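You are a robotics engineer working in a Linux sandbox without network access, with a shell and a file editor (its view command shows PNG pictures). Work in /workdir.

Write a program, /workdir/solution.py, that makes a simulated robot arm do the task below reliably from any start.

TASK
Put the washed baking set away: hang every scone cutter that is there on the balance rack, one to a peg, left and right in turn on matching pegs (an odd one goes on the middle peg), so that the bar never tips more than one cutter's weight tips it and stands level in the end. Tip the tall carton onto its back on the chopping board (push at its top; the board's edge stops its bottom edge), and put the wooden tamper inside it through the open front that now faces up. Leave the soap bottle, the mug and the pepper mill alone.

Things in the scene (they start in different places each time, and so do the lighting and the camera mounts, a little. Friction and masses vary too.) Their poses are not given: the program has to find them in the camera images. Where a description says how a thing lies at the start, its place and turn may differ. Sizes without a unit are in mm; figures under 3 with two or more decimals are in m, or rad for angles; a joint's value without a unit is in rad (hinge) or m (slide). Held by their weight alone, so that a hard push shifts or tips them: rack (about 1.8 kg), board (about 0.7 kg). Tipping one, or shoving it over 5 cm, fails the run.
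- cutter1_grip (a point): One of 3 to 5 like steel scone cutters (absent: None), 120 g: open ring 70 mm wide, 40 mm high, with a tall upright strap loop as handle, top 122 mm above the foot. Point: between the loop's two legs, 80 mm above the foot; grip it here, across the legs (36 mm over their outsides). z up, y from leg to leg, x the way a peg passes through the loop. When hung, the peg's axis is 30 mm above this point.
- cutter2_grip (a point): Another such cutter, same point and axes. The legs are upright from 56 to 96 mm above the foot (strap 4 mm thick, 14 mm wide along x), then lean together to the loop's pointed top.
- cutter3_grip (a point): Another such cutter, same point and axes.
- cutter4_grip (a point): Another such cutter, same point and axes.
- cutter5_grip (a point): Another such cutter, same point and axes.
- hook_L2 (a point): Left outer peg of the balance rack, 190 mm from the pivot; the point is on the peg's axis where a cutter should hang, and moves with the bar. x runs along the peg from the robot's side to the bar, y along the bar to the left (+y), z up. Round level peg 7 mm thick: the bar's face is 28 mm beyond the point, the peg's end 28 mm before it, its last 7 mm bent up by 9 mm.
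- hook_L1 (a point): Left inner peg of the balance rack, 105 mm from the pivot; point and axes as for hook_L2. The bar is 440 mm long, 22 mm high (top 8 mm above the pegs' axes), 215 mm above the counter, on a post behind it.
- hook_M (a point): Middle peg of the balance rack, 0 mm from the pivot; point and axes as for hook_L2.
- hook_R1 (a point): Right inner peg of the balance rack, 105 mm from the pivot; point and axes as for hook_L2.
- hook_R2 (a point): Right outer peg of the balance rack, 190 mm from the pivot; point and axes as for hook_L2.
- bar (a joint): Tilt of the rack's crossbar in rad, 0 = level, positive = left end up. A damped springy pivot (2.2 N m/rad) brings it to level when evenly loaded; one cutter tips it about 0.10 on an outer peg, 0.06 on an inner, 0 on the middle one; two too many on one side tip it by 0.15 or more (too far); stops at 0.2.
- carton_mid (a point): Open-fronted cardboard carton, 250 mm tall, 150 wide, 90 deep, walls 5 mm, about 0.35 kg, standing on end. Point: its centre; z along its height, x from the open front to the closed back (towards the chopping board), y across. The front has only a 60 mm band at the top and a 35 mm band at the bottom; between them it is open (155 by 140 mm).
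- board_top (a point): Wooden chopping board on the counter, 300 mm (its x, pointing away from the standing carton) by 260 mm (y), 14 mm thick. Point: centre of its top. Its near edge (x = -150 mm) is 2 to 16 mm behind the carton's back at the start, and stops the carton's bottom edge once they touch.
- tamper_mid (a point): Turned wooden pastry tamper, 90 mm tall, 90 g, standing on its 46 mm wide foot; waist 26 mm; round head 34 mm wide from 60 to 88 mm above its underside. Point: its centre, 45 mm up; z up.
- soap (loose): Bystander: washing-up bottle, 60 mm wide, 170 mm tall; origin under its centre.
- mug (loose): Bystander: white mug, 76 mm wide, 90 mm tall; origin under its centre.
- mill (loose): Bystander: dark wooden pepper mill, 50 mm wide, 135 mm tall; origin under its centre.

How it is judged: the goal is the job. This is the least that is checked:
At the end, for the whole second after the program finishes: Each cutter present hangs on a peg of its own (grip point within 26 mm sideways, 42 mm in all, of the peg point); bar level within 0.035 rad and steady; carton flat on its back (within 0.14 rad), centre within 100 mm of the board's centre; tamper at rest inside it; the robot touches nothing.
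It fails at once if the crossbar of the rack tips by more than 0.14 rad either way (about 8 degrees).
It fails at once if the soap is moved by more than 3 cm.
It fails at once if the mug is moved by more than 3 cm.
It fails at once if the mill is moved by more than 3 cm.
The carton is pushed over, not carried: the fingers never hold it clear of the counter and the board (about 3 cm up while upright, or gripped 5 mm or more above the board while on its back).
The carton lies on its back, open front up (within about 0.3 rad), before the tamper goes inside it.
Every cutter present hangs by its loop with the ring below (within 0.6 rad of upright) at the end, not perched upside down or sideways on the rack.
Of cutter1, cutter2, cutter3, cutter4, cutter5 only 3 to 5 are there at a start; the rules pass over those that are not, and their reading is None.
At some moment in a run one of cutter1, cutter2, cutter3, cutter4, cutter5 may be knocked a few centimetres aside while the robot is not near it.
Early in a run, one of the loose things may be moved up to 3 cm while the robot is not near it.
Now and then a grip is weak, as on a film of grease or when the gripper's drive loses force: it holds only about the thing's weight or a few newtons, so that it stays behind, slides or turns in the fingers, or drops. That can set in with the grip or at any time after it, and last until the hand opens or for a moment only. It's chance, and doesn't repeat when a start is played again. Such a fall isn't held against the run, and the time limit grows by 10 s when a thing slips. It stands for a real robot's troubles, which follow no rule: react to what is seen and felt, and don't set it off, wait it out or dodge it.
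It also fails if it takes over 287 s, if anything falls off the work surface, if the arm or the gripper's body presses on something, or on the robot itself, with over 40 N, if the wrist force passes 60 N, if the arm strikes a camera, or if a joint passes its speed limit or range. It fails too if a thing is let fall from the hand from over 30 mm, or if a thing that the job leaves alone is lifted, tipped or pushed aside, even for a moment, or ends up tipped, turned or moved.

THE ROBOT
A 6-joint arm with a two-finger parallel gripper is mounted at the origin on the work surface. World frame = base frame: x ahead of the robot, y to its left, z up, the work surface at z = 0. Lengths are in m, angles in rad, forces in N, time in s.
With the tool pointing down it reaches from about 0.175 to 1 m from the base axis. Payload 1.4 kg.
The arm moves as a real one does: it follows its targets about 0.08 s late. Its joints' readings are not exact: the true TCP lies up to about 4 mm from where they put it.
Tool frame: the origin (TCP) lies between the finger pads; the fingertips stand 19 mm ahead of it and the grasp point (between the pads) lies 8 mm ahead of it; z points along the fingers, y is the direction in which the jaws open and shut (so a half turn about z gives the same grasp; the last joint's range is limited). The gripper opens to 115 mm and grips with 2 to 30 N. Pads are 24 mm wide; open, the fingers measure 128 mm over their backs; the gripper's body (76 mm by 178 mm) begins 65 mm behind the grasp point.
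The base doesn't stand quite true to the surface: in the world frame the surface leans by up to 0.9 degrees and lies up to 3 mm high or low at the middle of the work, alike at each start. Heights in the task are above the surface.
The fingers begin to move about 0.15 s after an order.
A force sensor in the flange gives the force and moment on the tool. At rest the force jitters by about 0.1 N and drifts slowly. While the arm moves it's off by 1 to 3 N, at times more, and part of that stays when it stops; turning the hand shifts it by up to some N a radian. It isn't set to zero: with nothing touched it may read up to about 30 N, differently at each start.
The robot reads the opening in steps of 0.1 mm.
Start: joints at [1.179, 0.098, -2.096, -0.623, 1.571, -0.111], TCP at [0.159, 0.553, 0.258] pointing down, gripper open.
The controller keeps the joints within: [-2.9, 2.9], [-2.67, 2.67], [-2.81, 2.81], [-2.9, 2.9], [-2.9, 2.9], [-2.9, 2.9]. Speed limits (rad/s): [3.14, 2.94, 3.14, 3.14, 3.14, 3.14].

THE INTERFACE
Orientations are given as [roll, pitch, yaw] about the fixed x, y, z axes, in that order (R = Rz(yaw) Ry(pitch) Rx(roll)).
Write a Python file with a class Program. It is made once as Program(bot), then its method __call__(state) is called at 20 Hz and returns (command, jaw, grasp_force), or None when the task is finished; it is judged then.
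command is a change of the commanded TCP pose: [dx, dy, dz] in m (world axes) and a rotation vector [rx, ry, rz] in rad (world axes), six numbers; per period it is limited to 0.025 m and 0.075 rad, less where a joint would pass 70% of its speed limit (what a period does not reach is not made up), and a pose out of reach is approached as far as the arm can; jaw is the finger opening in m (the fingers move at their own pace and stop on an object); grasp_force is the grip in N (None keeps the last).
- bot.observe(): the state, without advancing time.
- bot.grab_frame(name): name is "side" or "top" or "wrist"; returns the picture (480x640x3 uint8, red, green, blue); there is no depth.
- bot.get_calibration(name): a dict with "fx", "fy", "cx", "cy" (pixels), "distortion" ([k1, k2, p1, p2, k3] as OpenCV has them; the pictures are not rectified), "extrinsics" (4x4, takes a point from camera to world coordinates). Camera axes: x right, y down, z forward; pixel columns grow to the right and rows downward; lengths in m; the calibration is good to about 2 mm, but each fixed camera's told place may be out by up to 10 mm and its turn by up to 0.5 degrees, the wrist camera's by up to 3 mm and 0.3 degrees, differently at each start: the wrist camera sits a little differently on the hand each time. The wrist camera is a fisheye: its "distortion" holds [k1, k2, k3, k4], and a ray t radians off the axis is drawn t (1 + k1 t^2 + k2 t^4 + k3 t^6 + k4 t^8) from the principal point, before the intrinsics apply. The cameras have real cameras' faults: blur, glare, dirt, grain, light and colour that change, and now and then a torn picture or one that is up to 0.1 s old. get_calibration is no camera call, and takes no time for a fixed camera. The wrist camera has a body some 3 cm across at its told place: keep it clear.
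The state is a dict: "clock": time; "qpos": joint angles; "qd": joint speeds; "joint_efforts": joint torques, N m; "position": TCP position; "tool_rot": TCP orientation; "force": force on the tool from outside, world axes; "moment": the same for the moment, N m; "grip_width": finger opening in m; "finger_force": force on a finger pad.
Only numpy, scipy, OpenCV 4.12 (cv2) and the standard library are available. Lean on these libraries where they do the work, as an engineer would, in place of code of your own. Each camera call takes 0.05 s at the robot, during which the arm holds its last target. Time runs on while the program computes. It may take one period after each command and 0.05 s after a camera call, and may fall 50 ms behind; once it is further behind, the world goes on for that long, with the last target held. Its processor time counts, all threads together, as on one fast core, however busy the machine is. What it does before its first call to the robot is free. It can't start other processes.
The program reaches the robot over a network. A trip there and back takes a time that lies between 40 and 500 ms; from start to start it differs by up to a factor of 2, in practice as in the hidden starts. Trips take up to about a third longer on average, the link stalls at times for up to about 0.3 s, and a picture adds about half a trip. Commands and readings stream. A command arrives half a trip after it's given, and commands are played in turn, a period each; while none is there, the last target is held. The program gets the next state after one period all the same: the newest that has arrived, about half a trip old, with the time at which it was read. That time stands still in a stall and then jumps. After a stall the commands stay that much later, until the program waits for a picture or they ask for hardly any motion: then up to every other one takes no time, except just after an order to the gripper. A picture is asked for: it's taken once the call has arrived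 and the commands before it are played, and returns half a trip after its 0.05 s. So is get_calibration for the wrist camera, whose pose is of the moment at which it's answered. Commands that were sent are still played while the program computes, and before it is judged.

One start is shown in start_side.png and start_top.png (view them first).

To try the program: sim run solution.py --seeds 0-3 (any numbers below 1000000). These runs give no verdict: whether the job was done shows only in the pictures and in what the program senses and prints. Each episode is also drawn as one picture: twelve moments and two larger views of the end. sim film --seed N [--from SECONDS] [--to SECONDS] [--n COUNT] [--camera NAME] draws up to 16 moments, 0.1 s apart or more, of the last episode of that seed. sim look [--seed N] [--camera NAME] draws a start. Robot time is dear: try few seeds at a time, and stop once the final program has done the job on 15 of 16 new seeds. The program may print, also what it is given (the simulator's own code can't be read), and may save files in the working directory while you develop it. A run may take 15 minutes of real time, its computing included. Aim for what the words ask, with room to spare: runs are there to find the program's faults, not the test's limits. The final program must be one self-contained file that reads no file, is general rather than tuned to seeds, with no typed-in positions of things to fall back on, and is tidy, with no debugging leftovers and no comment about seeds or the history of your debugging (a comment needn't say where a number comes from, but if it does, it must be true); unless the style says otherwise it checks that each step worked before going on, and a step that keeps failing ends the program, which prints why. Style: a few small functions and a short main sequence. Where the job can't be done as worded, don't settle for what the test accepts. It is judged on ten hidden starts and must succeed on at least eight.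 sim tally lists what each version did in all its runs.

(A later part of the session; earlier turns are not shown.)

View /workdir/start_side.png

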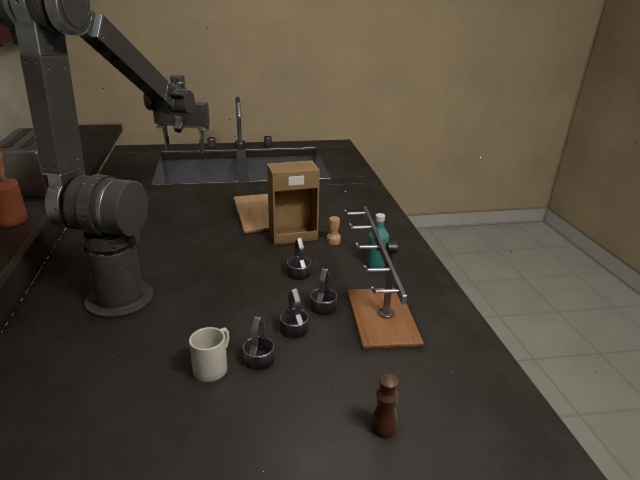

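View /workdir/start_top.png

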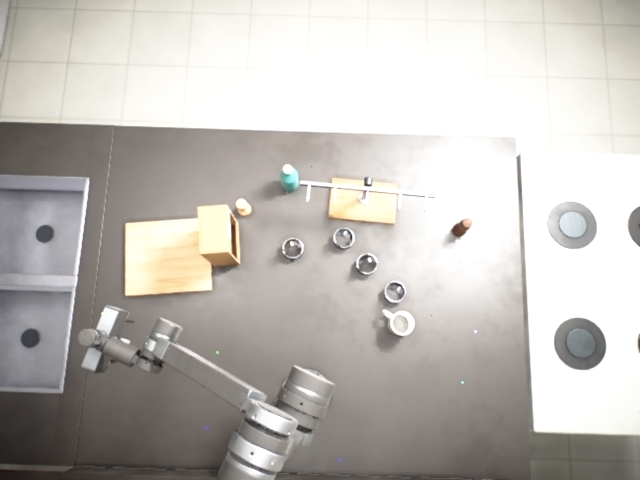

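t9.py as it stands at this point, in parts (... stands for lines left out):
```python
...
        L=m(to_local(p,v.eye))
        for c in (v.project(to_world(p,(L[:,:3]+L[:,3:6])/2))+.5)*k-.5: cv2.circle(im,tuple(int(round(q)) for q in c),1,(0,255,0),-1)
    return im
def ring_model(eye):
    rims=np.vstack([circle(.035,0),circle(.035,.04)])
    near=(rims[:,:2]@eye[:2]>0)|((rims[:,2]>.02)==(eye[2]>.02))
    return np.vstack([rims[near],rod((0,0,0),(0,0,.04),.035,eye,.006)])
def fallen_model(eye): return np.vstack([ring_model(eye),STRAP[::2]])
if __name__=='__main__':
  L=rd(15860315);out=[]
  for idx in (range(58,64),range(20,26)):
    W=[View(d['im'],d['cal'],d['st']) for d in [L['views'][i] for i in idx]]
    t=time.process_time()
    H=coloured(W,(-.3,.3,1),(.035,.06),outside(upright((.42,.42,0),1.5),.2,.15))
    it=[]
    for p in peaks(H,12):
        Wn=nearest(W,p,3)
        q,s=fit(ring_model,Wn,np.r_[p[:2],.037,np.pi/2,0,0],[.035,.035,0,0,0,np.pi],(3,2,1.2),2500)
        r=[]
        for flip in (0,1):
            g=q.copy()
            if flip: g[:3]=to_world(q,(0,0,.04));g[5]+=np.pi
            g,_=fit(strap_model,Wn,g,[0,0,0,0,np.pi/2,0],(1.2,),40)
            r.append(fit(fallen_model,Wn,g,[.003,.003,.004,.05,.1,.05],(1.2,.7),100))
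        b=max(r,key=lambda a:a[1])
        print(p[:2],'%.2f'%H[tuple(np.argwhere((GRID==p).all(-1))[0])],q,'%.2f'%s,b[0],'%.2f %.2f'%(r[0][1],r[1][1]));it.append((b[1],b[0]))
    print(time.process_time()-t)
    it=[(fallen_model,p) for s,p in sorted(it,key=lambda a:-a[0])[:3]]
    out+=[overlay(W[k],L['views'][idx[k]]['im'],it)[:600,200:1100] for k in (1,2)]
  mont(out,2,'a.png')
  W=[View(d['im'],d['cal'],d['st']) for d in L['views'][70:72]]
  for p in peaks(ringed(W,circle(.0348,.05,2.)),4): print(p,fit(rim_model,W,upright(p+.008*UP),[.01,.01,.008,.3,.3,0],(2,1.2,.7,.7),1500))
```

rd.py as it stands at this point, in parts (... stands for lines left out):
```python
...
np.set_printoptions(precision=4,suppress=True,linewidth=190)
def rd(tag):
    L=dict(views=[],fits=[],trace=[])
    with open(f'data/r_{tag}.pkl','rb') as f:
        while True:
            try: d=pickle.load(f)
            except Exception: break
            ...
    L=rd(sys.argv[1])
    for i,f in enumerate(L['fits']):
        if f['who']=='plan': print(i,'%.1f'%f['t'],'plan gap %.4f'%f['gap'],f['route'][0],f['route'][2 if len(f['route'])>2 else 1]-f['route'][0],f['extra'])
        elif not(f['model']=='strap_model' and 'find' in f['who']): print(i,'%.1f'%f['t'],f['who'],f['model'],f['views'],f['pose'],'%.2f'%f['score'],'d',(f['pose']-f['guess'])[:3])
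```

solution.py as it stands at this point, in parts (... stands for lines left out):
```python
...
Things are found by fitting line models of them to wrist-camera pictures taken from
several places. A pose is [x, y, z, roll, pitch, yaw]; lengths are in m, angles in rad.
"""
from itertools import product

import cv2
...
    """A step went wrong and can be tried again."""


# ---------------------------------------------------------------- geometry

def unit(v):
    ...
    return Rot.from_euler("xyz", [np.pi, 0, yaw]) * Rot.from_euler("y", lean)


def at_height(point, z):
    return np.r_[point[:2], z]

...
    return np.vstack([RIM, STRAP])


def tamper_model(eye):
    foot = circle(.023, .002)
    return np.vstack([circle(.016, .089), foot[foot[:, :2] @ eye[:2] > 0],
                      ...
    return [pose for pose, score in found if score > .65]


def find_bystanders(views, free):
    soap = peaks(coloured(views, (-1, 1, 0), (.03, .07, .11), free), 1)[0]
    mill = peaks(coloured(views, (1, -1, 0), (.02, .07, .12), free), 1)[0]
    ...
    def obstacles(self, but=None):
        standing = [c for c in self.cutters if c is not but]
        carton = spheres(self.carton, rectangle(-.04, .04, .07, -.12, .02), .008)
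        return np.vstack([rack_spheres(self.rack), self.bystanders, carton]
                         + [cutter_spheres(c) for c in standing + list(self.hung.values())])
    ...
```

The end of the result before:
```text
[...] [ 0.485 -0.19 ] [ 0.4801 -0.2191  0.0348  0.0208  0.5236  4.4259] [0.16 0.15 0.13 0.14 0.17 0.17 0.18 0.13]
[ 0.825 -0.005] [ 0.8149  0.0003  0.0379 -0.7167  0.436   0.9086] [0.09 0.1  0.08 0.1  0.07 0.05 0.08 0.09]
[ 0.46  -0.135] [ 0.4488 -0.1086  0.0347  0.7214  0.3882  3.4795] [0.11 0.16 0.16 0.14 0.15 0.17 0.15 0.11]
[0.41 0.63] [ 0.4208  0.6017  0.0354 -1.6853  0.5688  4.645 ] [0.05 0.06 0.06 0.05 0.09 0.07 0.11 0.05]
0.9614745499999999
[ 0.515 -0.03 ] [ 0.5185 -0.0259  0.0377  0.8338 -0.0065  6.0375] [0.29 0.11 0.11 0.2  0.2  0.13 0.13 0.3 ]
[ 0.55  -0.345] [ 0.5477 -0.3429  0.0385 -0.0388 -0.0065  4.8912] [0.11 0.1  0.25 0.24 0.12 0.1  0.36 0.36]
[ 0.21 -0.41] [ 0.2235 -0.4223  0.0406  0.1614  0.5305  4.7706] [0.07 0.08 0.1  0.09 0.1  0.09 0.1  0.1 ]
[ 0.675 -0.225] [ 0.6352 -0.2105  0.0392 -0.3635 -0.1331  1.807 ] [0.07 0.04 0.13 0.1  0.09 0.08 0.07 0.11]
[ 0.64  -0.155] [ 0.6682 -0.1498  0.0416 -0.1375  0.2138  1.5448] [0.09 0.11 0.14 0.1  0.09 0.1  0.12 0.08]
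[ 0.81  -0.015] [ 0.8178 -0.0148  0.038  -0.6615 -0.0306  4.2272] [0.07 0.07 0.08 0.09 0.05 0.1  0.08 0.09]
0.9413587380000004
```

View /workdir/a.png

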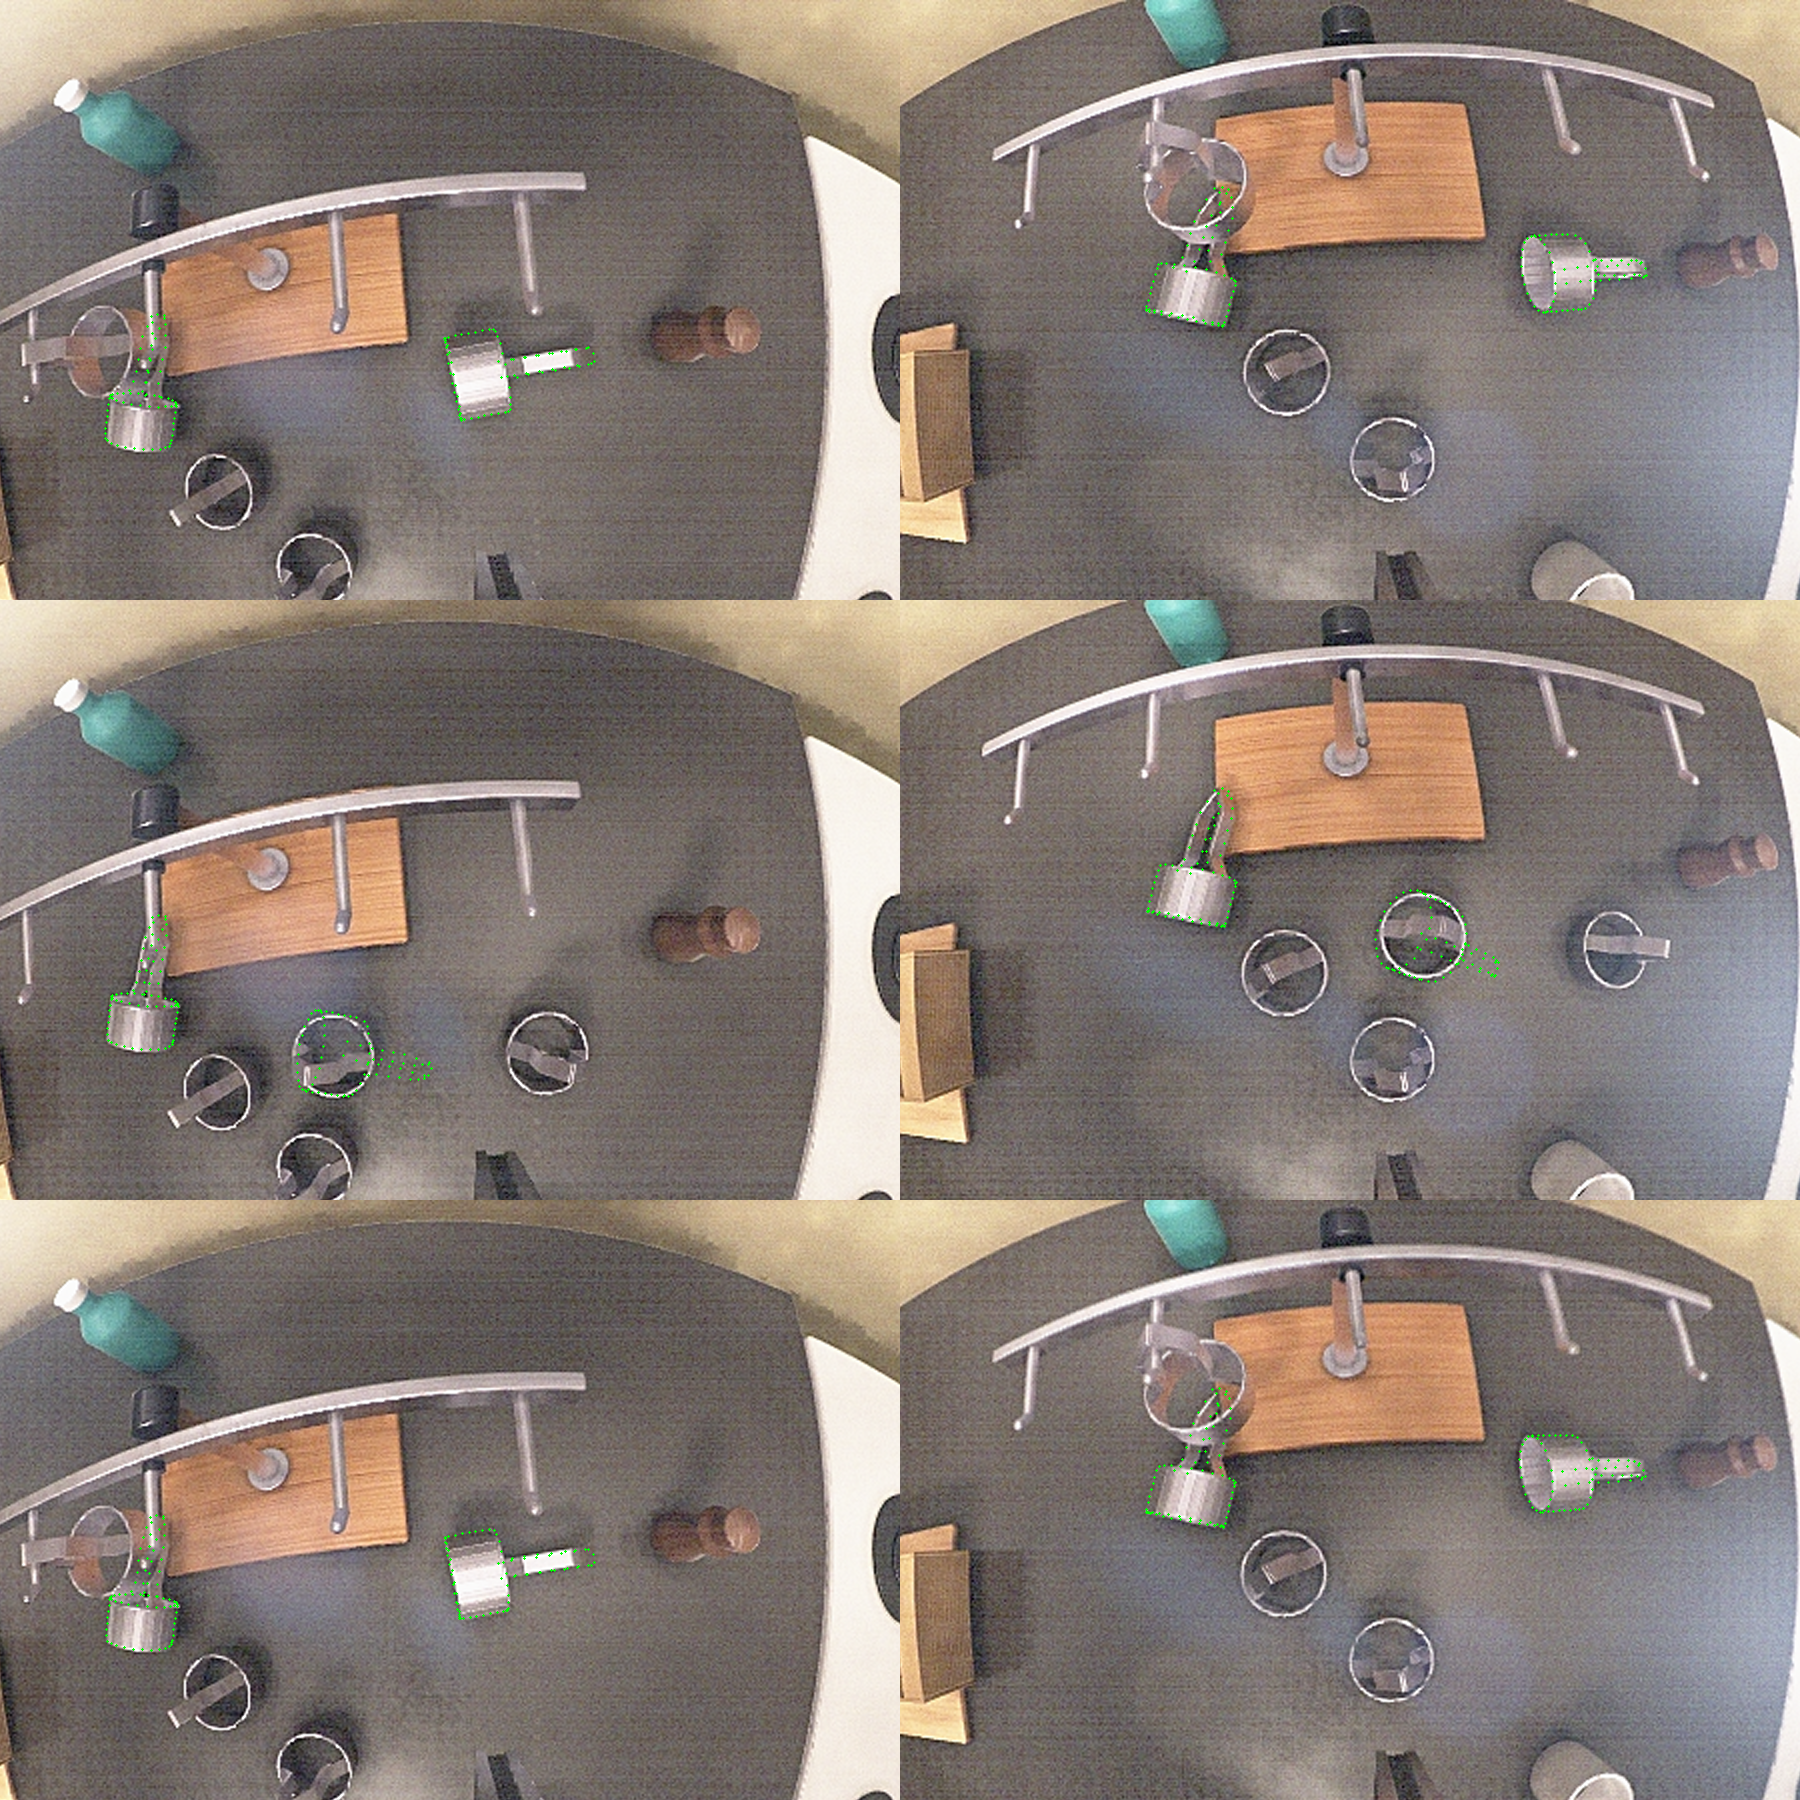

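```bash
cd /workdir; cp solution.py v1.py; python3 - <<'EOF'
s=open('solution.py').read()
def rep(a,b):
    global s
    assert s.count(a)==1,(s.count(a),a)
    s=s.replace(a,b)
a=s.index("from itertools");b=s.index("# ---------------------------------------------------------------- geometry")
s=s[:a]+'''from collections import namedtuple
from itertools import product

import cv2
import numpy as np
from scipy.ndimage import maximum_filter
from scipy.optimize import linear_sum_assignment
from scipy.spatial import cKDTree
from scipy.spatial.distance import cdist
from scipy.spatial.transform import Rotation as Rot

cv2.setNumThreads(1)
RNG = np.random.default_rng(0)
UP = np.array([0., 0., 1.])

PEGS = {"L1": .105, "R1": -.105, "L2": .19, "R2": -.19, "M": 0.}
PEG_HEIGHT = .217
SINK = .12 * 9.81 / 2.2     # bar tilt per m of lever under one cutter
HUNG = .110                 # peg axis above the foot of a hanging cutter
THREAD = .080               # peg axis above the foot while the loop slides on
LOOP = [(.032, .041), (.018, .056), (.018, .096), (.001, .122)]    # half the strap: y, z
CARRY = .145                # lift that takes a thing over the cutters, the mill and the carton
LANE = -.105                # cutters travel along the rack this far in front of the pegs
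HIGH, LOW = .38, .29        # travel heights, with the carton standing and lying
JAW, FORCE = .076, 20.
ROOM, TIGHT = .015, .004    # clearance wanted, and least clearance accepted
TRIES = 4

GRID = np.stack(np.meshgrid(np.arange(.12, .92, .005), np.arange(-.62, .68, .005), [0.],
                            indexing="ij"), -1)[:, :, 0]    # the part of the counter searched


class Failed(Exception):
    """The job cannot go on."""


class Retry(Exception):
    """A step went wrong and can be tried again."""


class Slip(Retry):
    """The thing held has moved in the fingers or left them."""


'''+s[b:]
rep('''def at_height(point, z):''','''def bearing(point):
    return np.arctan2(point[1], point[0])


def wrap(angle, period=2 * np.pi):
    return (angle + period / 2) % period - period / 2


def at_height(point, z):''')
a=s.index("def tamper_model(eye):")
s=s[:a]+'''def ring_model(eye):
    """A cutter's ring seen from its side."""
    rims = np.vstack([circle(.035, 0), circle(.035, .04)])
    shown = (rims[:, :2] @ eye[:2] > 0) | ((rims[:, 2] > .02) == (eye[2] > .02))
    return np.vstack([rims[shown], rod((0, 0, 0), (0, 0, .04), .035, eye, .006)])


def side_model(eye):
    return np.vstack([ring_model(eye), STRAP[::2]])


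def tamper_model(eye):
    ends = np.vstack([circle(.016, .089), circle(.023, .002)])
    shown = (ends[:, :2] @ eye[:2] > 0) | ((ends[:, 2] > .045) == (eye[2] > .045))
    return np.vstack([ends[shown], rod((0, 0, .06), (0, 0, .088), .017, eye, .007),
                      rod((0, 0, 0), (0, 0, .018), .023, eye, .007)])


def laid(points, centre):
    """Points of an upright thing in its lying frame: x along its axis, from the centre."""
    return np.roll(points - centre * UP, 1, -1)


def lying(model, centre):
    def lying_model(eye):
        lines = model(np.roll(eye, -1) + centre * UP)
        return np.c_[laid(lines[:, :3], centre), laid(lines[:, 3:6], centre), lines[:, 6]]
    return lying_model


def solid(*rings):
    return np.vstack([circle(radius, z)[::2, :3] for radius, z in rings])


# What is picked up: its line model, points of its body, the height of the grasp point
# in its frame, its width there, and the least score at which it counts as seen.
Kind = namedtuple("Kind", "name model body grip width least")
CUTTER = Kind("cutter", cutter_model, np.vstack([solid((.035, 0), (.035, .02), (.035, .04)),
                                                 STRAP[::2, :3]]), .082, .036, .22)
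TAMPER = Kind("tamper", tamper_model, solid((.023, 0), (.023, .018), (.017, .06), (.017, .088)),
              .072, .034, .3)
FALLEN_CUTTER = Kind("cutter", lying(side_model, .02), laid(CUTTER.body, .02), 0, .07, .2)
FALLEN_TAMPER = Kind("tamper", lying(tamper_model, .045), laid(TAMPER.body, .045), 0, .027, .25)
Load = namedtuple("Load", "kind offset turn width floor")    # a thing as the hand took it


# ---------------------------------------------------------------- finding things

def fit(model, views, guess, spread, blurs=(2, 1.2, .7, .7), samples=400):
    """The pose near the guess at which the model best fits the views, and its score."""
    spread = np.array(spread, float)
    poses = np.vstack([guess, guess + spread * RNG.uniform(-1, 1, (samples, 6))])
    step = 1.2 * spread * samples ** (-1 / np.count_nonzero(spread))
    for sigma in blurs:
        lines = [model(to_local(poses[0], v.eye)) for v in views]
        for _ in range(2):
            turns = turn(poses).as_matrix()
            scores = np.mean([v.match(seen, poses[:, :3], turns, sigma)
                              for v, seen in zip(views, lines)], 0)
            best = poses[np.argsort(-scores)[:10]]
            poses = np.r_[best, np.repeat(best, 16, 0) + step * RNG.normal(size=(160, 6))]
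            step = step * .7
    return poses[0], scores.max()


def search(model, views, guess, spread, samples=10000):
    """A wide search on blurred edges, then a close fit with the height set free."""
    pose, _ = fit(model, views, guess, spread, (7, 4, 2), samples)
    return fit(model, views, pose, [.01, .01, .008, 0, 0, .03])


def best_of(fits):
    return max(fits, key=lambda found: found[1])


def nearest(views, point, count=3):
    return sorted(views, key=lambda v: apart(v.eye, point))[:count]


def peaks(heat, count):
    tops = heat == maximum_filter(heat, 13)
    return GRID[tops][np.argsort(-heat[tops])[:count]]


def outside(pose, half_x, half_y):
    local = np.abs(to_local(upright(pose[:3], pose[5]), GRID.reshape(-1, 3)))
    return (local[:, :2] > (half_x, half_y)).any(1).reshape(GRID.shape[:2])


def distance_from(points):
    """Map of the counter: level distance to the nearest of the points."""
    return cKDTree(np.array(points)[:, :2]).query(GRID[..., :2])[0]


def coloured(views, mix, heights):
    """Map of the counter: how strongly a small thing of a colour stands there."""
    total, seen = 0, 2
    for v in views:
        tint = np.log(v.rgb + 10) @ np.float32(mix)
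        tint = np.sqrt(cv2.morphologyEx(tint, cv2.MORPH_TOPHAT, np.ones((51, 51)))) * v.clear
        for z in heights:
            total = total + v.sample(tint, GRID + z * UP)
            seen = seen + v.sample(v.clear, GRID + z * UP)
    return blur(total / seen, 1)


def ringed(views, ring):
    """Map of the counter: how well a level ring fits above each place."""
    total, seen = 0, .3
    for v in views:
        weight = v.sample(v.clear, GRID + ring[0, 2] * UP) * unit(v.eye - GRID)[..., 2] ** 2
        scores = [v.match(ring, part.reshape(-1, 3), np.eye(3)[None], 1.2)
                  for part in np.array_split(GRID, 4)]
        total, seen = total + weight * np.concatenate(scores).reshape(weight.shape), seen + weight
    return total / seen * (distance_from([v.eye for v in views]) < .35)


def fit_cutter(views, guess, spread):
    """Place an upright cutter by its rim and turn it by its strap; None if there is none."""
    views = [v for v in views if v.sample(v.clear, to_world(guess, RIM[None, :, :3][0])[None]).mean() > .6]
    views = nearest(views, guess)
    if len(views) < 2:
        return None
    pose, score = fit(rim_model, views, guess, spread, samples=40 * 2 ** np.count_nonzero(spread))
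    if score < .7:
        return None
    turns = turn(pose) * Rot.from_euler("z", np.linspace(-np.pi / 2, np.pi / 2, 120)[:, None])
    scores = sum(v.match(STRAP, pose[None, :3], turns.as_matrix(), .7) for v in views)
    return np.r_[pose[:3], turns[np.argmax(scores)].as_euler("xyz")]


def find_cutters(views, where, rise=0., tilt=0.):
    """Cutters that stand on the counter, or up to rise above it and tilted."""
    spots = peaks(ringed(views, circle(.0348, .04 + rise, 2.)) * where, 7)
    reach = .005 + rise / 2
    found = [fit_cutter(views, upright(p + rise * UP), [reach, reach, reach, tilt, tilt, 0])
             for p in spots]
    return [pose for pose in found if pose is not None]


def fit_lying(kind, rough_model, views, spot, dip):
    """Try every direction for a thing that lies on its side near a spot."""
    views, fits = nearest(views, spot), []
    for yaw in np.linspace(-np.pi, np.pi, 8, endpoint=False):
        pose, _ = fit(rough_model, views, np.r_[spot, 0, dip, yaw],
                      [.025, .025, .008, 0, dip, .45], (2, 1.2), 600)
        fits.append(fit(kind.model, views, pose, [.003, .003, .003, np.pi / 2, .05, .05],
                        (1.2, .7), 200))
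    return best_of(fits)


def find_fallen_cutters(views, where, count):
    spots = peaks(coloured(views, (-.3, .3, 1), (.035, .06)) * where, 10)
    fits = [fit_lying(FALLEN_CUTTER, lying(ring_model, .02), views, p + .04 * UP, .1) for p in spots]
    found = []
    for pose, score in sorted(fits, key=lambda f: -f[1]):
        if score > FALLEN_CUTTER.least and all(apart(pose, other) > .06 for other in found):
            found.append(pose)
    return found[:count]


def find_tamper(views, free):
    """The tamper standing on the counter, or else wherever it has fallen."""
    wood = coloured(views, (1.3, .2, -1), (.015, .045, .08))
    spots = np.r_[peaks(wood * free, 8), peaks(wood * ~free, 8) + .014 * UP]
    pose, score = best_of(fit(tamper_model, nearest(views, p), upright(p),
                              [.02, .02, .006, 0, 0, 0]) for p in spots)
    if score > TAMPER.least:
        return TAMPER, pose
    wood = coloured(views, (1.3, .2, -1), (.02, .04))
    spots = np.r_[peaks(wood * free, 5), peaks(wood * ~free, 5) + .014 * UP]
    pose, score = best_of(fit_lying(FALLEN_TAMPER, FALLEN_TAMPER.model, views, p + .02 * UP, .05)
                          for p in spots)
    if score > FALLEN_TAMPER.least:
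        return FALLEN_TAMPER, pose
    raise Retry("no tamper in sight")


def find_bystanders(views, free):
    """Where the soap, the mill and the mug stand."""
    heats = (coloured(views, (-1, 1, 0), (.03, .07, .11)), coloured(views, (1, -1, 0), (.02, .07, .12)),
             ringed(views, circle(.036, .09, 2.)))
    return [peaks(heat * free, 1)[0] for heat in heats]


# ---------------------------------------------------------------- keeping clear
# Obstacles are rows of spheres (x, y, z, radius).

def spheres(pose, points, radius=.002):
    return np.c_[to_world(pose, points[:, :3]), np.full(len(points), radius)]


def rack_spheres(rack):
    pegs = [polyline([(-.028, y, .009), (-.021, y, 0), (.028, y, 0)], .008) for y in PEGS.values()]
    frame = [polyline([(.032, -.22, -.003), (.032, .235, -.003)], .015),
             polyline([(.05, 0, .005), (.05, 0, -.2)], .015)]
    return np.vstack([spheres(rack, np.vstack(pegs), .004), spheres(rack, np.vstack(frame), .011)])


def column_spheres(point, radius, height):
    rings = [(radius - .015, z) for z in np.arange(height - .015, .02, -.03)]
    return spheres(upright(point), solid(*rings), .016)


def hand_boxes(jaw):
    """Centres and half sizes about the grasp point."""
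    return np.array([[(0, 0, -.105), (.022, .089, .04)],             # body
                     [(-.038, 0, -.097), (.018, .02, .029)],         # bracket on its back
                     [(0, 0, -.195), (.03, .03, .05)],               # wrist
                     [(.066, -.018, -.139), (.018, .018, .018)]]     # camera
                    + [[(0, side * (jaw / 2 + .004), -.027), (.012, .004, .038)] for side in (-1, 1)])


def clearance(route, hand, jaw, carried, obstacles):
    """Least gap along a route for the hand, the wrist link and the points carried."""
    points = np.vstack([polyline(route, .015)[:, :3], route[-1]])
    offsets, size = obstacles[:, :3] - points[:, None], obstacles[:, 3]
    local = offsets @ hand.as_matrix()
    gaps = [np.linalg.norm((np.abs(local - centre) - half).clip(0), axis=-1)
            for centre, half in hand_boxes(jaw)]
    along = hand.apply(UP)
    side = unit(np.cross(UP, route[0] - .2 * along))
    link = [-.2 * along + back * unit(np.cross(side, along)) - out * side
            for back, out in ((.06, 0), (.11, 0), (.168, 0), (.168, .06))]
    gaps.append(cdist(offsets.reshape(-1, 3), link).min(1).reshape(offsets.shape[:2]) - .04)
    reach, which = cKDTree(obstacles[:, :3]).query(points[:, None] + carried)
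    passing = (reach - size[which]).min(1)
    closer = passing[passing < passing[0] - .002]    # a neighbour it stands by does not count
    return min((np.min(gaps, 0) - size).min(), route[0][2] + link[-1][2] - .05, *closer)


def plan(options, jaw, carried, obstacles, room):
    """The gap and the first (route, hand) with room enough, or else the roomiest."""
    best = (-np.inf, None, None)
    for route, hand in options:
        near = obstacles[np.linalg.norm(obstacles[:, :2] - route[0][:2], axis=1) < .4]
        gap = clearance(route, hand, jaw, carried, near if len(near) else obstacles)
        if gap >= room:
            return room, route, hand
        best = max(best, (gap, route, hand), key=lambda b: b[0])
    return best


def route_out(grasp, lift, back, rack=None):
    """From a grasp up, back, up to carrying height, out to the rack's lane and to travel height."""
    out = grasp + lift * UP + back
    end = top = at_height(out, grasp[2] + CARRY)
    if rack is not None:
        end = top + min(0, LANE - to_local(rack, top)[0]) * heading(rack[5])
    return [grasp, grasp + lift * UP, out, top, end, at_height(end, LOW)]


def cutter_options(pose, rack):
    """Straight up if it can be, else leaning and backing out from under the pegs."""
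    exits = [(.05, 0, 0)] + list(product((.05, .028, .01), (.04, .09), (0, -.5, .5)))
    for lean, (lift, back, veer) in product((0, .2, .4, .6, .85), exits):
        yield (route_out(to_world(pose, CUTTER.grip * UP), lift, -back * heading(pose[5] + veer), rack),
               turn(pose) * down(0, lean))


def fallen_cutter_options(pose, rack):
    """Across the ring, at best with the hand leaning towards the loop."""
    for toward, flip, back in product((.6, .4, 0, -.3, -.6, -.85), (0, 1), (0, .05, .1, .15)):
        if abs(wrap(pose[5] + flip * np.pi - bearing(pose))) < 2:
            yield (route_out(pose[:3], .05, -back * heading(rack[5]), rack),
                   down(pose[5] + flip * np.pi, toward if flip else -toward))


def tamper_options(kind, pose):
    swings = sorted(np.arange(-1.5, 2.1, .25), key=abs)
    if kind is FALLEN_TAMPER:
        swings = [wrap(pose[5] - bearing(pose), np.pi)]
    for back, swing in product((0, .05), swings):
        yield (route_out(pose[:3] + kind.grip * UP, .05, -back * heading(bearing(pose))),
               down(bearing(pose) + swing))


# ---------------------------------------------------------------- the arm

class Arm:
    """Motions, looks and grips. They are generators that yield one command a period."""

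    def __init__(self, bot):
        self.bot = bot
        self.jaw, self.load, self.way_out = JAW, None, []

    def resync(self):
        self.hand = Rot.from_euler("xyz", self.state["tool_rot"])
        self.point = self.state["position"] + self.hand.apply(.008 * UP)

    def wait(self, seconds):
        for _ in range(round(seconds * 20)):
            yield np.zeros(6), self.jaw, FORCE

    def mind_grip(self):
        if self.load and abs(self.state["grip_width"] - self.load.width) > .002:
            raise Slip(f"the {self.load.kind.name} slipped")

    def move(self, point, hand=None, speed=.25, guard=None):
        """Take the grasp point there in a straight line, minding the grip and the force."""
        hand = self.hand if hand is None else hand
        shift, spin = point - self.point, (hand * self.hand.inv()).as_rotvec()
        seconds = max(np.linalg.norm(shift) / speed, np.linalg.norm(spin) / .8)
        if seconds < .002:
            return
        t = np.linspace(0, 1, int(20 * (seconds + .3)))
        force = self.state["force"]
        for share in np.diff(t * t * (3 - 2 * t)):
            self.mind_grip()
            if guard and np.linalg.norm(self.state["force"] - force) > guard:
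                raise Retry("the hand ran into something")
            before = self.hand.apply(.008 * UP)
            self.point = self.point + share * shift
            self.hand = Rot.from_rotvec(share * spin) * self.hand
            tcp_shift = share * shift + before - self.hand.apply(.008 * UP)
            yield np.r_[tcp_shift, share * spin], self.jaw, FORCE

    def enter(self, points, speed=.12):
        """Go into a tight place, noting the way back."""
        for point in points:
            self.way_out.insert(0, self.point)
            yield from self.move(point, speed=speed, guard=8)

    def leave(self, stay=0):
        """Go back the way the hand came, but for the last few points."""
        while len(self.way_out) > stay:
            yield from self.move(self.way_out[0], speed=.12)
            del self.way_out[0]

    def set_jaw(self, opening):
        self.jaw = opening
        for _ in range(60):
            yield from self.wait(.05)
            squeezing = opening == 0 and self.state["finger_force"] > 1
            if squeezing or abs(self.state["grip_width"] - opening) < .002:
                break
        yield from self.wait(.25)

    def release(self, opening):
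        self.load = None
        yield from self.set_jaw(opening)

    def look(self):
        yield from self.wait(.3)
        image = np.mean([self.bot.grab_frame("wrist") for _ in range(2)], 0)
        calibration = self.bot.get_calibration("wrist")
        self.state = self.bot.observe()
        if np.linalg.norm(self.state["position"] + self.hand.apply(.008 * UP) - self.point) > .006:
            self.resync()
            raise Retry("the arm is not where it was sent")
        return View(image, calibration, self.state)

    def scan(self, points, hand):
        views = []
        for point in points:
            yield from self.move(np.asarray(point), hand)
            views.append((yield from self.look()))
        return views

    def take(self, kind, pose, gap, route, hand):
        """Pick a thing up along a planned route and bring it to carrying height."""
        if gap < TIGHT:
            raise Failed(f"no room to take the {kind.name}")
        self.jaw = opening_for(kind)
        yield from self.move(route[-1], hand)
        yield from self.enter(route[-2:1:-1])
        view = yield from self.look()
        seen, score = fit(kind.model, [view], pose, [.005, .005, .002, 0, 0, 0])
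        if score < .7 * kind.least or apart(seen, pose) > .007:
            raise Retry(f"the {kind.name} has moved")
        yield from self.enter(route[1::-1], .1)
        yield from self.set_jaw(0)
        width, force = self.state["grip_width"], self.state["finger_force"]
        if abs(width - kind.width) > .004 or force < FORCE / 2:
            raise Retry(f"poor grip on the {kind.name}: {width * 1000:.0f} mm, {force:.0f} N")
        self.load = Load(kind, hand.inv().apply(pose[:3] - self.point), hand.inv() * turn(pose),
                         width, to_world(pose, kind.body)[:, 2].min())
        yield from self.leave(len(self.way_out) - 1)
        self.check_hold((yield from self.look()))
        yield from self.leave(1)
        self.way_out = []

    def held_pose(self, load, view):
        """Pose of the thing in the hand, and how far it has slid down since it was taken."""
        taken = np.r_[self.point + self.hand.apply(load.offset), (self.hand * load.turn).as_euler("xyz")]
        close = fit(load.kind.model, [view], taken, [.006, .006, .004, 0, .05, 0])
        slid = fit(load.kind.model, [view], taken - (0, 0, .025, 0, 0, 0),
                   [.008, .008, .025, 0, .1, 0], samples=2500)
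        pose, score = best_of([close, (slid[0], slid[1] * .9)])
        return (pose, taken[2] - pose[2]) if score > load.kind.least else (taken, 0.)

    def check_hold(self, view):
        self.mind_grip()
        pose, slide = self.held_pose(self.load, view)
        if slide > .008:
            raise Slip(f"the {self.load.kind.name} slid {slide * 1000:.0f} mm")
        return pose


def opening_for(kind):
    return min(kind.width + .04, .1)


# ---------------------------------------------------------------- the job

class Program(Arm):
    def __init__(self, bot):
        super().__init__(bot)
        self.steps = self.main()
        self.board = self.rack = None
        self.surveyed, self.total = False, 3
        self.cutters, self.fallen, self.hung = [], [], {}

    def __call__(self, state):
        self.state = state
        try:
            return next(self.steps, None)
        except Failed as why:
            print("Stopped:", why)
            return None

    def main(self):
        self.resync()
        yield from self.attempt(self.tip_carton)
        yield from self.attempt(self.stow_tamper)
        while len(self.hung) < self.total:
            yield from self.attempt(self.next_cutter)
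        yield from self.attempt(self.check_level)
        print("Done: carton tipped, tamper inside, cutters on", *self.hung)

    def attempt(self, step):
        for tries in range(TRIES):
            try:
                if tries:
                    yield from self.recover()
                return (yield from step())
            except Retry as why:
                print(f"{step.__name__}, {self.state['clock']:.0f} s: {why}")
        raise Failed(f"{step.__name__} went wrong {TRIES} times")

    def recover(self):
        """Put down what is still in the hand and get clear."""
        load, self.load, self.surveyed = self.load, None, False
        yield from self.wait(.4)
        if load and self.state["grip_width"] > .012:
            pose, _ = self.held_pose(load, (yield from self.look()))
            body = to_world(pose, load.kind.body) - self.point
            height = self.point[2] + body[:, 2].min() - load.floor
            if height > .055:
                yield from self.leave(1)
                yield from self.put_down(load.kind, body, self.hand)
            else:
                yield from self.lower(self.point - max(0, height - .002) * UP)
        yield from self.release(max(self.jaw, self.state["grip_width"] + .025, .058))
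        yield from self.leave()
        yield from self.move(at_height(self.point, max(self.point[2], LOW)))

    def lower(self, point):
        """Go down to the point, or until the thing held meets the surface."""
        if self.point[2] - point[2] > .06:
            yield from self.move(point + .03 * UP, speed=.12, guard=8)
        try:
            yield from self.move(point, speed=.04, guard=6)
        except Retry:
            yield from self.move(self.point + .003 * UP)

    def put_down(self, kind, body, hand):
        """Set the thing held on the nearest piece of free counter."""
        obstacles = self.obstacles()
        reach = np.linalg.norm(GRID, axis=-1)
        spots = GRID[(reach > .38) & (reach < .62) & self.free & (distance_from(obstacles) > .08)][::7]
        spots = sorted(spots[to_local(self.rack, spots)[:, 0] < LANE - .04], key=lambda p: apart(p, self.point))
        rest = .003 - body[:, 2].min()
        options = (([at_height(p, self.counter(p) + rest), at_height(p, LOW)], hand) for p in spots[:200])
        gap, route, _ = plan(options, opening_for(kind), body, obstacles, ROOM)
        if gap < TIGHT:
            raise Failed(f"no room to put the {kind.name} down")
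        self.way_out = []
        yield from self.move(at_height(self.point, LOW), speed=.15)
        yield from self.move(route[1], hand, speed=.15)
        yield from self.lower(route[0])
        yield from self.release(opening_for(kind))
        yield from self.move(route[1], speed=.15)
        return route[0]

    # ------------------------------------------------------------ what is where

    def survey(self):
        """Look the whole counter over, unless what is known of it still holds."""
        if self.surveyed:
            return
        stops = [(.46, .3), (.40, .13), (.48, -.02), (.38, -.17), (.48, -.33), (.40, -.5)]
        stops.sort(key=lambda stop: stop[1], reverse=self.point[1] > 0)
        self.views = views = yield from self.scan([(x, y, LOW + .02) for x, y in stops], down(0))
        if self.rack is None:
            self.find_rack(views)
        self.note_hung(nearest(views, self.rack, 4))
        on_base = ~outside(upright(to_world(self.rack, (.054, 0, 0)), self.rack[5]), .09, .135)
        self.free = ~on_base & outside(self.board, .17, .14) & outside(self.carton, .135, .085)
        self.bystanders = find_bystanders(views, self.free)
        self.free &= distance_from(self.bystanders[2:]) > .06
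        self.cutters, self.fallen = find_cutters(views, self.free), []
        self.total = max(self.total, min(5, len(self.cutters) + len(self.hung)))
        if self.missing():
            elsewhere = distance_from(self.cutters + self.bystanders) > .055
            near_base = ~outside(self.rack, .13, .17) & elsewhere
            self.cutters += find_cutters(views, near_base, .012, .3)[:self.missing()]
        if self.missing():
            self.fallen = find_fallen_cutters(views, (self.free | on_base) & elsewhere, self.missing())
        if self.missing():
            raise Retry(f"{self.total - self.missing()} cutters seen where {self.total} should be")
        self.surveyed = True

    def missing(self):
        return self.total - len(self.cutters) - len(self.fallen) - len(self.hung)

    def find_rack(self, views):
        rack, _ = search(rack_model, views[1:-1], upright((.62, -.18, PEG_HEIGHT)),
                         [.18, .25, 0, 0, 0, .55], 20000)
        rack, score = fit(bar_model, nearest(views, rack, 4), rack, [.005, .005, .005, .02, 0, .02])
        if score < .3:
            raise Retry("no rack in sight")
        self.rack = self.level_rack = rack

    def counter(self, point):
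        """Height of the counter, which leans as the unloaded bar does."""
        rack = self.level_rack
        return rack[2] - PEG_HEIGHT + rack[3] * to_local(rack, point)[1]

    def tilt(self):
        return self.rack[3] - self.level_rack[3]

    def hook(self, peg):
        return to_world(self.rack, (-.002, PEGS[peg], 0))

    def refit_bar(self, views):
        rack, score = fit(bar_model, views, self.rack, [.003, .003, .003, .13, 0, .006], samples=800)
        if score < .25:
            raise Retry("the bar is not where it was")
        self.rack = rack

    def note_hung(self, views):
        """Read the bar's tilt, and see whether a cutter hangs on the peg last worked at."""
        self.refit_bar(views)
        if self.peg and self.peg not in self.hung:
            guess = upright(self.hook(self.peg) - HUNG * UP, self.rack[5])
            pose, score = fit(rim_model, nearest(views, guess, 2), guess, [.02, .012, .006, 0, 0, 0])
            if score > .65:
                self.hung[self.peg] = pose

    def obstacles(self, but=None):
        sizes = ((.036, .17), (.03, .135), (.05, .09))
        return np.vstack(
            [rack_spheres(self.rack), spheres(self.carton, carton_model(np.array([-1., 0, 0])), .008)]
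            + [column_spheres(point, *size) for point, size in zip(self.bystanders, sizes)]
            + [spheres(c, CUTTER.body) for c in self.cutters + list(self.hung.values()) if c is not but]
            + [spheres(c, FALLEN_CUTTER.body) for c in self.fallen if c is not but])

    def plan_pick(self, kind, pose, options, room=ROOM):
        carried = turn(pose).apply(kind.body - kind.grip * UP)
        return plan(options, opening_for(kind), carried, self.obstacles(pose), room)

    # ------------------------------------------------------------ carton

    def tip_carton(self):
        yield from self.move(at_height(self.point, HIGH))
        views = yield from self.scan([(.36, .48, HIGH), (.44, .25, HIGH), (.38, 0, HIGH)], down(0))
        if self.board is None:
            board, score = search(board_model, views[:2], upright((.45, .4, .014), np.pi / 2),
                                  [.25, .3, 0, 0, 0, .6], 20000)
            if score < .45:
                raise Retry("no board in sight")
            self.board = board
        yaw = self.board[5]
        carton, score = search(carton_model, views, upright(to_world(self.board, (-.204, 0, .115)), yaw),
                               [.09, .03, 0, 0, 0, .2], 3000)
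        if score > .35:
            start, end = (to_world(carton, (x, 0, .112)) for x in (-.08, .085))
            yield from self.move(at_height(start, HIGH), down(carton[5]))
            yield from self.enter([start])
            yield from self.move(end, speed=.05, guard=12)
            yield from self.wait(.5)
            self.way_out = []
            yield from self.move(at_height(end, LOW))
        views = yield from self.scan([to_world(self.board, (-.1, y, HIGH - .04)) for y in (.07, -.07)],
                                     down(yaw))
        guess = np.r_[to_world(self.board, (-.06, 0, .049)), 0, np.pi / 2, yaw]
        self.carton, score = search(carton_model, views, guess, [.07, .08, 0, 0, 0, .3], 4000)
        if score < .4:
            raise Retry("the carton does not lie on its back")
        if apart(self.carton, self.board) > .1:
            raise Failed("the carton fell too far from the board's middle")

    # ------------------------------------------------------------ tamper

    def in_carton(self, point):
        return (np.abs(to_local(self.carton, point)) < (.045, .07, .12)).all()

    def stow_tamper(self):
        yield from self.survey()
        kind, pose = find_tamper(self.views, self.free)
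        if self.in_carton(pose[:3] + .01 * UP):
            return
        yield from self.take(kind, pose, *self.plan_pick(kind, pose, tamper_options(kind, pose), .03))
        floor, hand = to_world(self.carton, (.038, 0, -.012)), self.hand
        above = .003
        if kind is FALLEN_TAMPER:    # lengthwise, and from high enough for the hand to clear the rim
            yaw = hand.as_euler("xyz")[2]
            hand, above = down(yaw + wrap(self.carton[5] - yaw, np.pi)), .014
        yield from self.move(at_height(floor, self.point[2]), hand, speed=.18)
        pose = self.check_hold((yield from self.look()))
        drop = to_world(pose, kind.body)[:, 2].min() - floor[2] - above
        yield from self.lower(self.point - drop * UP)
        yield from self.release(.06)
        views = yield from self.scan([at_height(floor, .22),
                                      at_height(floor, LOW) - hand.apply((.06, 0, 0))], hand)
        pose[2] -= drop + above
        pose, score = fit(kind.model, views, pose, [.02, .02, .006, 0, 0, .3], samples=1000)
        if score < kind.least or not self.in_carton(pose[:3] + .01 * UP):
            raise Retry("the tamper is not where it was put")

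    # ------------------------------------------------------------ cutters

    def next_cutter(self):
        """Stand up a fallen cutter if one can be reached, else hang one."""
        yield from self.survey()
        for i, pose in enumerate(self.fallen):
            way = self.plan_pick(FALLEN_CUTTER, pose, fallen_cutter_options(pose, self.rack))
            if way[0] >= TIGHT or not self.cutters:
                return (yield from self.stand_up(self.fallen.pop(i), way))
        if self.cutters:
            yield from self.take_cutter()
            yield from self.hang()

    def stand_up(self, pose, way):
        """Turn the hand about the jaws until the ring comes down on its foot."""
        yield from self.take(FALLEN_CUTTER, pose, *way)
        hand, loop = self.hand, heading(pose[5])
        upright_after = -hand.apply(UP) @ loop > .3
        if upright_after:    # lean sideways, which keeps the wrist link high
            yaw = hand.as_euler("xyz")[2]
            yaw += wrap(bearing(self.point) + np.pi / 2 - yaw, np.pi)
            hand = down(yaw, .8 * np.sign(hand.apply((1, 0, 0)) @ loop))
        spot = yield from self.put_down(FALLEN_CUTTER, (hand * self.load.turn).apply(FALLEN_CUTTER.body), hand)
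        if not upright_after:
            raise Retry("the fallen cutter had to be moved into the open first")
        views = yield from self.look_at(spot)
        pose = fit_cutter(views, upright(at_height(spot, self.counter(spot))), [.025, .025, .003, 0, 0, 0])
        if pose is None:
            raise Retry("the cutter did not stay upright")
        self.cutters.append(pose)

    def look_at(self, point):
        behind = at_height(point, LOW) - (.07, 0, 0)
        return (yield from self.scan([behind + (0, side, 0) for side in (.04, -.04)], down(0)))

    def plan_cutter(self, pose):
        return self.plan_pick(CUTTER, pose, cutter_options(pose, self.rack))

    def take_cutter(self):
        """Cutters near the rack go first, before hanging ones get in the way."""
        self.cutters.sort(key=lambda c: -to_local(self.rack, c[:3])[0])
        i = next((i for i, c in enumerate(self.cutters) if self.plan_cutter(c)[0] >= 1.5 * TIGHT), 0)
        self.jaw = JAW
        seen = find_cutters((yield from self.look_at(self.cutters[i])), self.free)
        shifts = cdist(np.reshape(seen, (-1, 6))[:, :2], np.array(self.cutters)[:, :2])
        for new, old in zip(*linear_sum_assignment(shifts.clip(0, .12))):
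            if shifts[new, old] < .12:
                self.cutters[old] = seen[new]
        pose = self.cutters.pop(i)
        yield from self.take(CUTTER, pose, *self.plan_cutter(pose))

    def hang(self):
        order = ["L1", "R1", "L2", "R2"][:self.total - self.total % 2] + ["M"]
        self.peg = peg = next(peg for peg in order if peg not in self.hung)
        yaw, inward = self.rack[5], heading(self.rack[5])
        front = at_height(self.hook(peg), self.point[2])
        views = yield from self.scan([front + x * inward for x in (LANE, -.075)],
                                     Rot.from_euler("z", yaw) * self.load.turn.inv())
        self.refit_bar(views)
        pose = self.check_hold(views[1])
        threaded, seated = (self.point + self.hook(peg) - to_world(pose, z * UP) for z in (THREAD, HUNG))
        yield from self.move(threaded - .073 * inward, speed=.1)
        try:
            yield from self.enter([threaded], .07)
            yield from self.seat(seated, PEGS[peg])
        except Slip:
            if to_local(self.rack, self.point)[0] < -.015:    # not yet over the peg
                raise
        self.way_out = []
        yield from self.release(.058)
        yield from self.move(at_height(self.point, LOW), speed=.1)
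        self.note_hung((yield from self.scan([at_height(front, LOW) + x * inward for x in (-.07, -.13)],
                                             down(yaw))))
        if peg not in self.hung:
            raise Retry(f"no cutter hangs on peg {peg}")

    def seat(self, seated, lever):
        """Lower the cutter until the bar bears most of it, so that letting go sets off no swing."""
        before, sink = self.tilt(), SINK * lever ** 2
        yield from self.move(seated - (.7 * sink - .002) * UP, speed=.04)
        if sink > .01:
            self.refit_bar([(yield from self.look())])
            sunk = (before - self.tilt()) * lever
            yield from self.move(self.point - np.clip(.85 * sink - sunk, 0, .009) * UP, speed=.03)

    def check_level(self):
        above = at_height(self.rack, LOW) - .1 * heading(self.rack[5])
        self.refit_bar((yield from self.scan([above + (0, y, 0) for y in (-.06, .06)], down(self.rack[5]))))
        if abs(self.tilt()) > .035:
            raise Retry(f"the bar tilts by {self.tilt():.3f} rad")
'''
rep("self.board = self.rack = None","self.board = self.rack = self.peg = None")
rep("to_world(guess, RIM[None, :, :3][0])[None]","to_world(guess, RIM[:, :3])[None]")
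open('solution.py','w').write(s)
EOF
cat > devtail.py <<'EOF'


# ================= dev logging
import pickle, time, os, sys
np.set_printoptions(precision=4, suppress=True, linewidth=170)
_LOG = dict(views=[], fits=[], trace=[])
_P = [None]
_View = View
class View(_View):
    def __init__(s, image, cal, st):
        super().__init__(image, cal, st)
        s.idx = len(_LOG['views'])
        _LOG['views'].append(dict(name='wrist', im=image.round().astype(np.uint8), cal=cal, st=st))
_fit = fit
def fit(model, views, guess, spread, *a, **k):
    p, sc = _fit(model, views, guess, spread, *a, **k)
    f = sys._getframe(1); who = f.f_code.co_name
    if who in ('search', 'fit_cutter', 'refit_bar', '<genexpr>', 'held_pose'): who = f.f_back.f_code.co_name + '/' + who
    _LOG['fits'].append(dict(t=_P[0].state['clock'], who=who, model=model.__name__, views=[v.idx for v in views], guess=np.array(guess), pose=p.copy(), score=float(sc), point=_P[0].point.copy()))
    return p, sc
_plan = plan
def plan(*a):
    r = _plan(*a)
    if r[1] is not None: _LOG['fits'].append(dict(t=_P[0].state['clock'], who='plan', gap=r[0], route=np.array(r[1]), extra=r[2].as_euler('xyz')))
    return r
_fb = find_bystanders
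def find_bystanders(*a):
    r = _fb(*a)
    _LOG['fits'].append(dict(t=_P[0].state['clock'], who='bystanders', model='', views=[], guess=np.zeros(6), pose=np.array(r)[:, :2].ravel(), score=0)); return r
_Program = Program
class Program(_Program):
    def __init__(s, bot):
        super().__init__(bot); _P[0] = s
    def __call__(s, st):
        try:
            r = super().__call__(st)
        except Exception:
            import traceback; traceback.print_exc(file=sys.stdout); r = None
        _LOG['trace'].append(np.r_[st['clock'], st['position'], st['grip_width'], st['finger_force'], st['force'], s.jaw, bool(s.load), s.point, st['qpos']])
        if not hasattr(s, 'tag'):
            E = s.bot.get_calibration('top')['extrinsics']
            s.tag = int(abs(E[0, 3]) * 1e4) * 10000 + int(abs(E[1, 3]) * 1e4); print('tag', s.tag); s.saved = 0; s.parts = set()
            for k in range(8):
                if os.path.exists(f'/workdir/data/r_{s.tag}_{k}.pkl'): open(f'/workdir/data/r_{s.tag}_{k}.pkl', 'wb').close()
        if r is None or len(_LOG['views']) > s.saved:
            with open(f'/workdir/data/r_{s.tag}_{s.saved // 50}.pkl', 'ab') as f:
                pickle.dump(dict(views=_LOG['views'][s.saved:], fits=_LOG['fits'], trace=_LOG['trace']), f)
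            s.saved = len(_LOG['views']); _LOG['fits'] = []; _LOG['trace'] = []
        return r
EOF
python3 - <<'EOF'
s=open('/workdir/rd.py').read()
s=s.replace("    with open(f'data/r_{tag}.pkl','rb') as f:\n","    for fn in sorted(glob.glob(f'data/r_{tag}_*.pkl')) or [f'data/r_{tag}.pkl']:\n      with open(fn,'rb') as f:\n")
s=s.replace("elif not(f['model']=='strap_model' and 'find' in f['who'])","elif not((f['who'] in('fit_lying','best_of/<genexpr>') and f['score']<.22) or ('fit_cutter' in f['who'] and f['score']<.5))")
open('/workdir/rd.py','w').write(s)
EOF
cat > droptail.py <<'EOF'
_P2 = Program
class Program(_P2):
    n = 0; was = False; t0 = 0; until = -1
    PLAN = @PLAN@
    def __call__(s, st):
        r = super().__call__(st)
        if r is None: return r
        if s.load and not s.was: s.n += 1; s.t0 = st['clock']; s.done = False
        s.was = bool(s.load)
        if s.load and s.n in s.PLAN and not s.done and st['clock'] - s.t0 > s.PLAN[s.n]:
            s.done = True; s.until = st['clock'] + .35; s.w = s.load.width + .008; print('DROP', s.load.kind.name, st['clock'], st['position'])
        if st['clock'] < s.until: return r[0], s.w, r[2]
        return r
    def release(s, opening):
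        if s.load and s.peg == 'L2' and s.load.kind is CUTTER:
            s.load = None; s.jaw = opening
            yield from s.wait(.1)
            F = [(s.bot.grab_frame('wrist'), s.bot.observe()) for _ in range(9)]
            cal = s.bot.get_calibration('wrist')
            print([(round(st['clock'], 2), round(_fit(bar_model, [_View(im, cal, st)], s.rack, [.002, .002, .002, .14, 0, .004])[0][3] - s.level_rack[3], 3).item()) for im, st in F])
        else:
            yield from super().release(opening)
EOF
cat > drop.sh <<'EOF'
sed "s/@PLAN@/$2/" droptail.py | cat solution.py devtail.py - > drop.py; sim run drop.py --seeds $1
EOF
python3 -m pyflakes solution.py 2>/dev/null; bash drop.sh 6 "{2:3.9}"
```

```text
seed 6: ran (78.72 s, 4.38 s of it while the program computed)
  peaks (forces smoothed over 0.04 s; joint_speed as a share of its limit): {'wrist_N': 1.74, 'joint_speed': 0.49}
  printed:
    tag 15860315
    DROP cutter 62.7833 [ 0.4714 -0.0642  0.2332]
    next_cutter, 64 s: the cutter slipped
    Traceback (most recent call last):
      File "/workdir/drop.py", line 984, in __call__
        r = super().__call__(st)
      File "/workdir/drop.py", line 654, in __call__
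        return next(self.steps, None)
      File "/workdir/drop.py", line 664, in main
        yield from self.attempt(self.next_cutter)
      File "/workdir/drop.py", line 673, in attempt
        return (yield from step())
                ^^^^^^^^^^^^^^^^^
      File "/workdir/drop.py", line 863, in next_cutter
        yield from self.survey()
      File "/workdir/drop.py", line 742, in survey
        elsewhere = distance_from(self.cutters + self.bystanders) > .055
                    ~~~~~~~~~~~~~^^^^^^^^^^^^^^^^^^^^^^^^^^^^^^^^
      File "/workdir/drop.py", line 329, in distance_from
        return cKDTree(np.array(points)[:, :2]).query(GRID[..., :2])[0]
                       ~~~~~~~~^^^^^^^^
    ValueError: setting an array element with a sequence. The requested array has an inhomogeneous shape after 1 dimensions. The detected shape was (7,) + inhomogeneous part.
seed 6 drawn, picture: /workdir/pics/film_15_6.png
1 run
```

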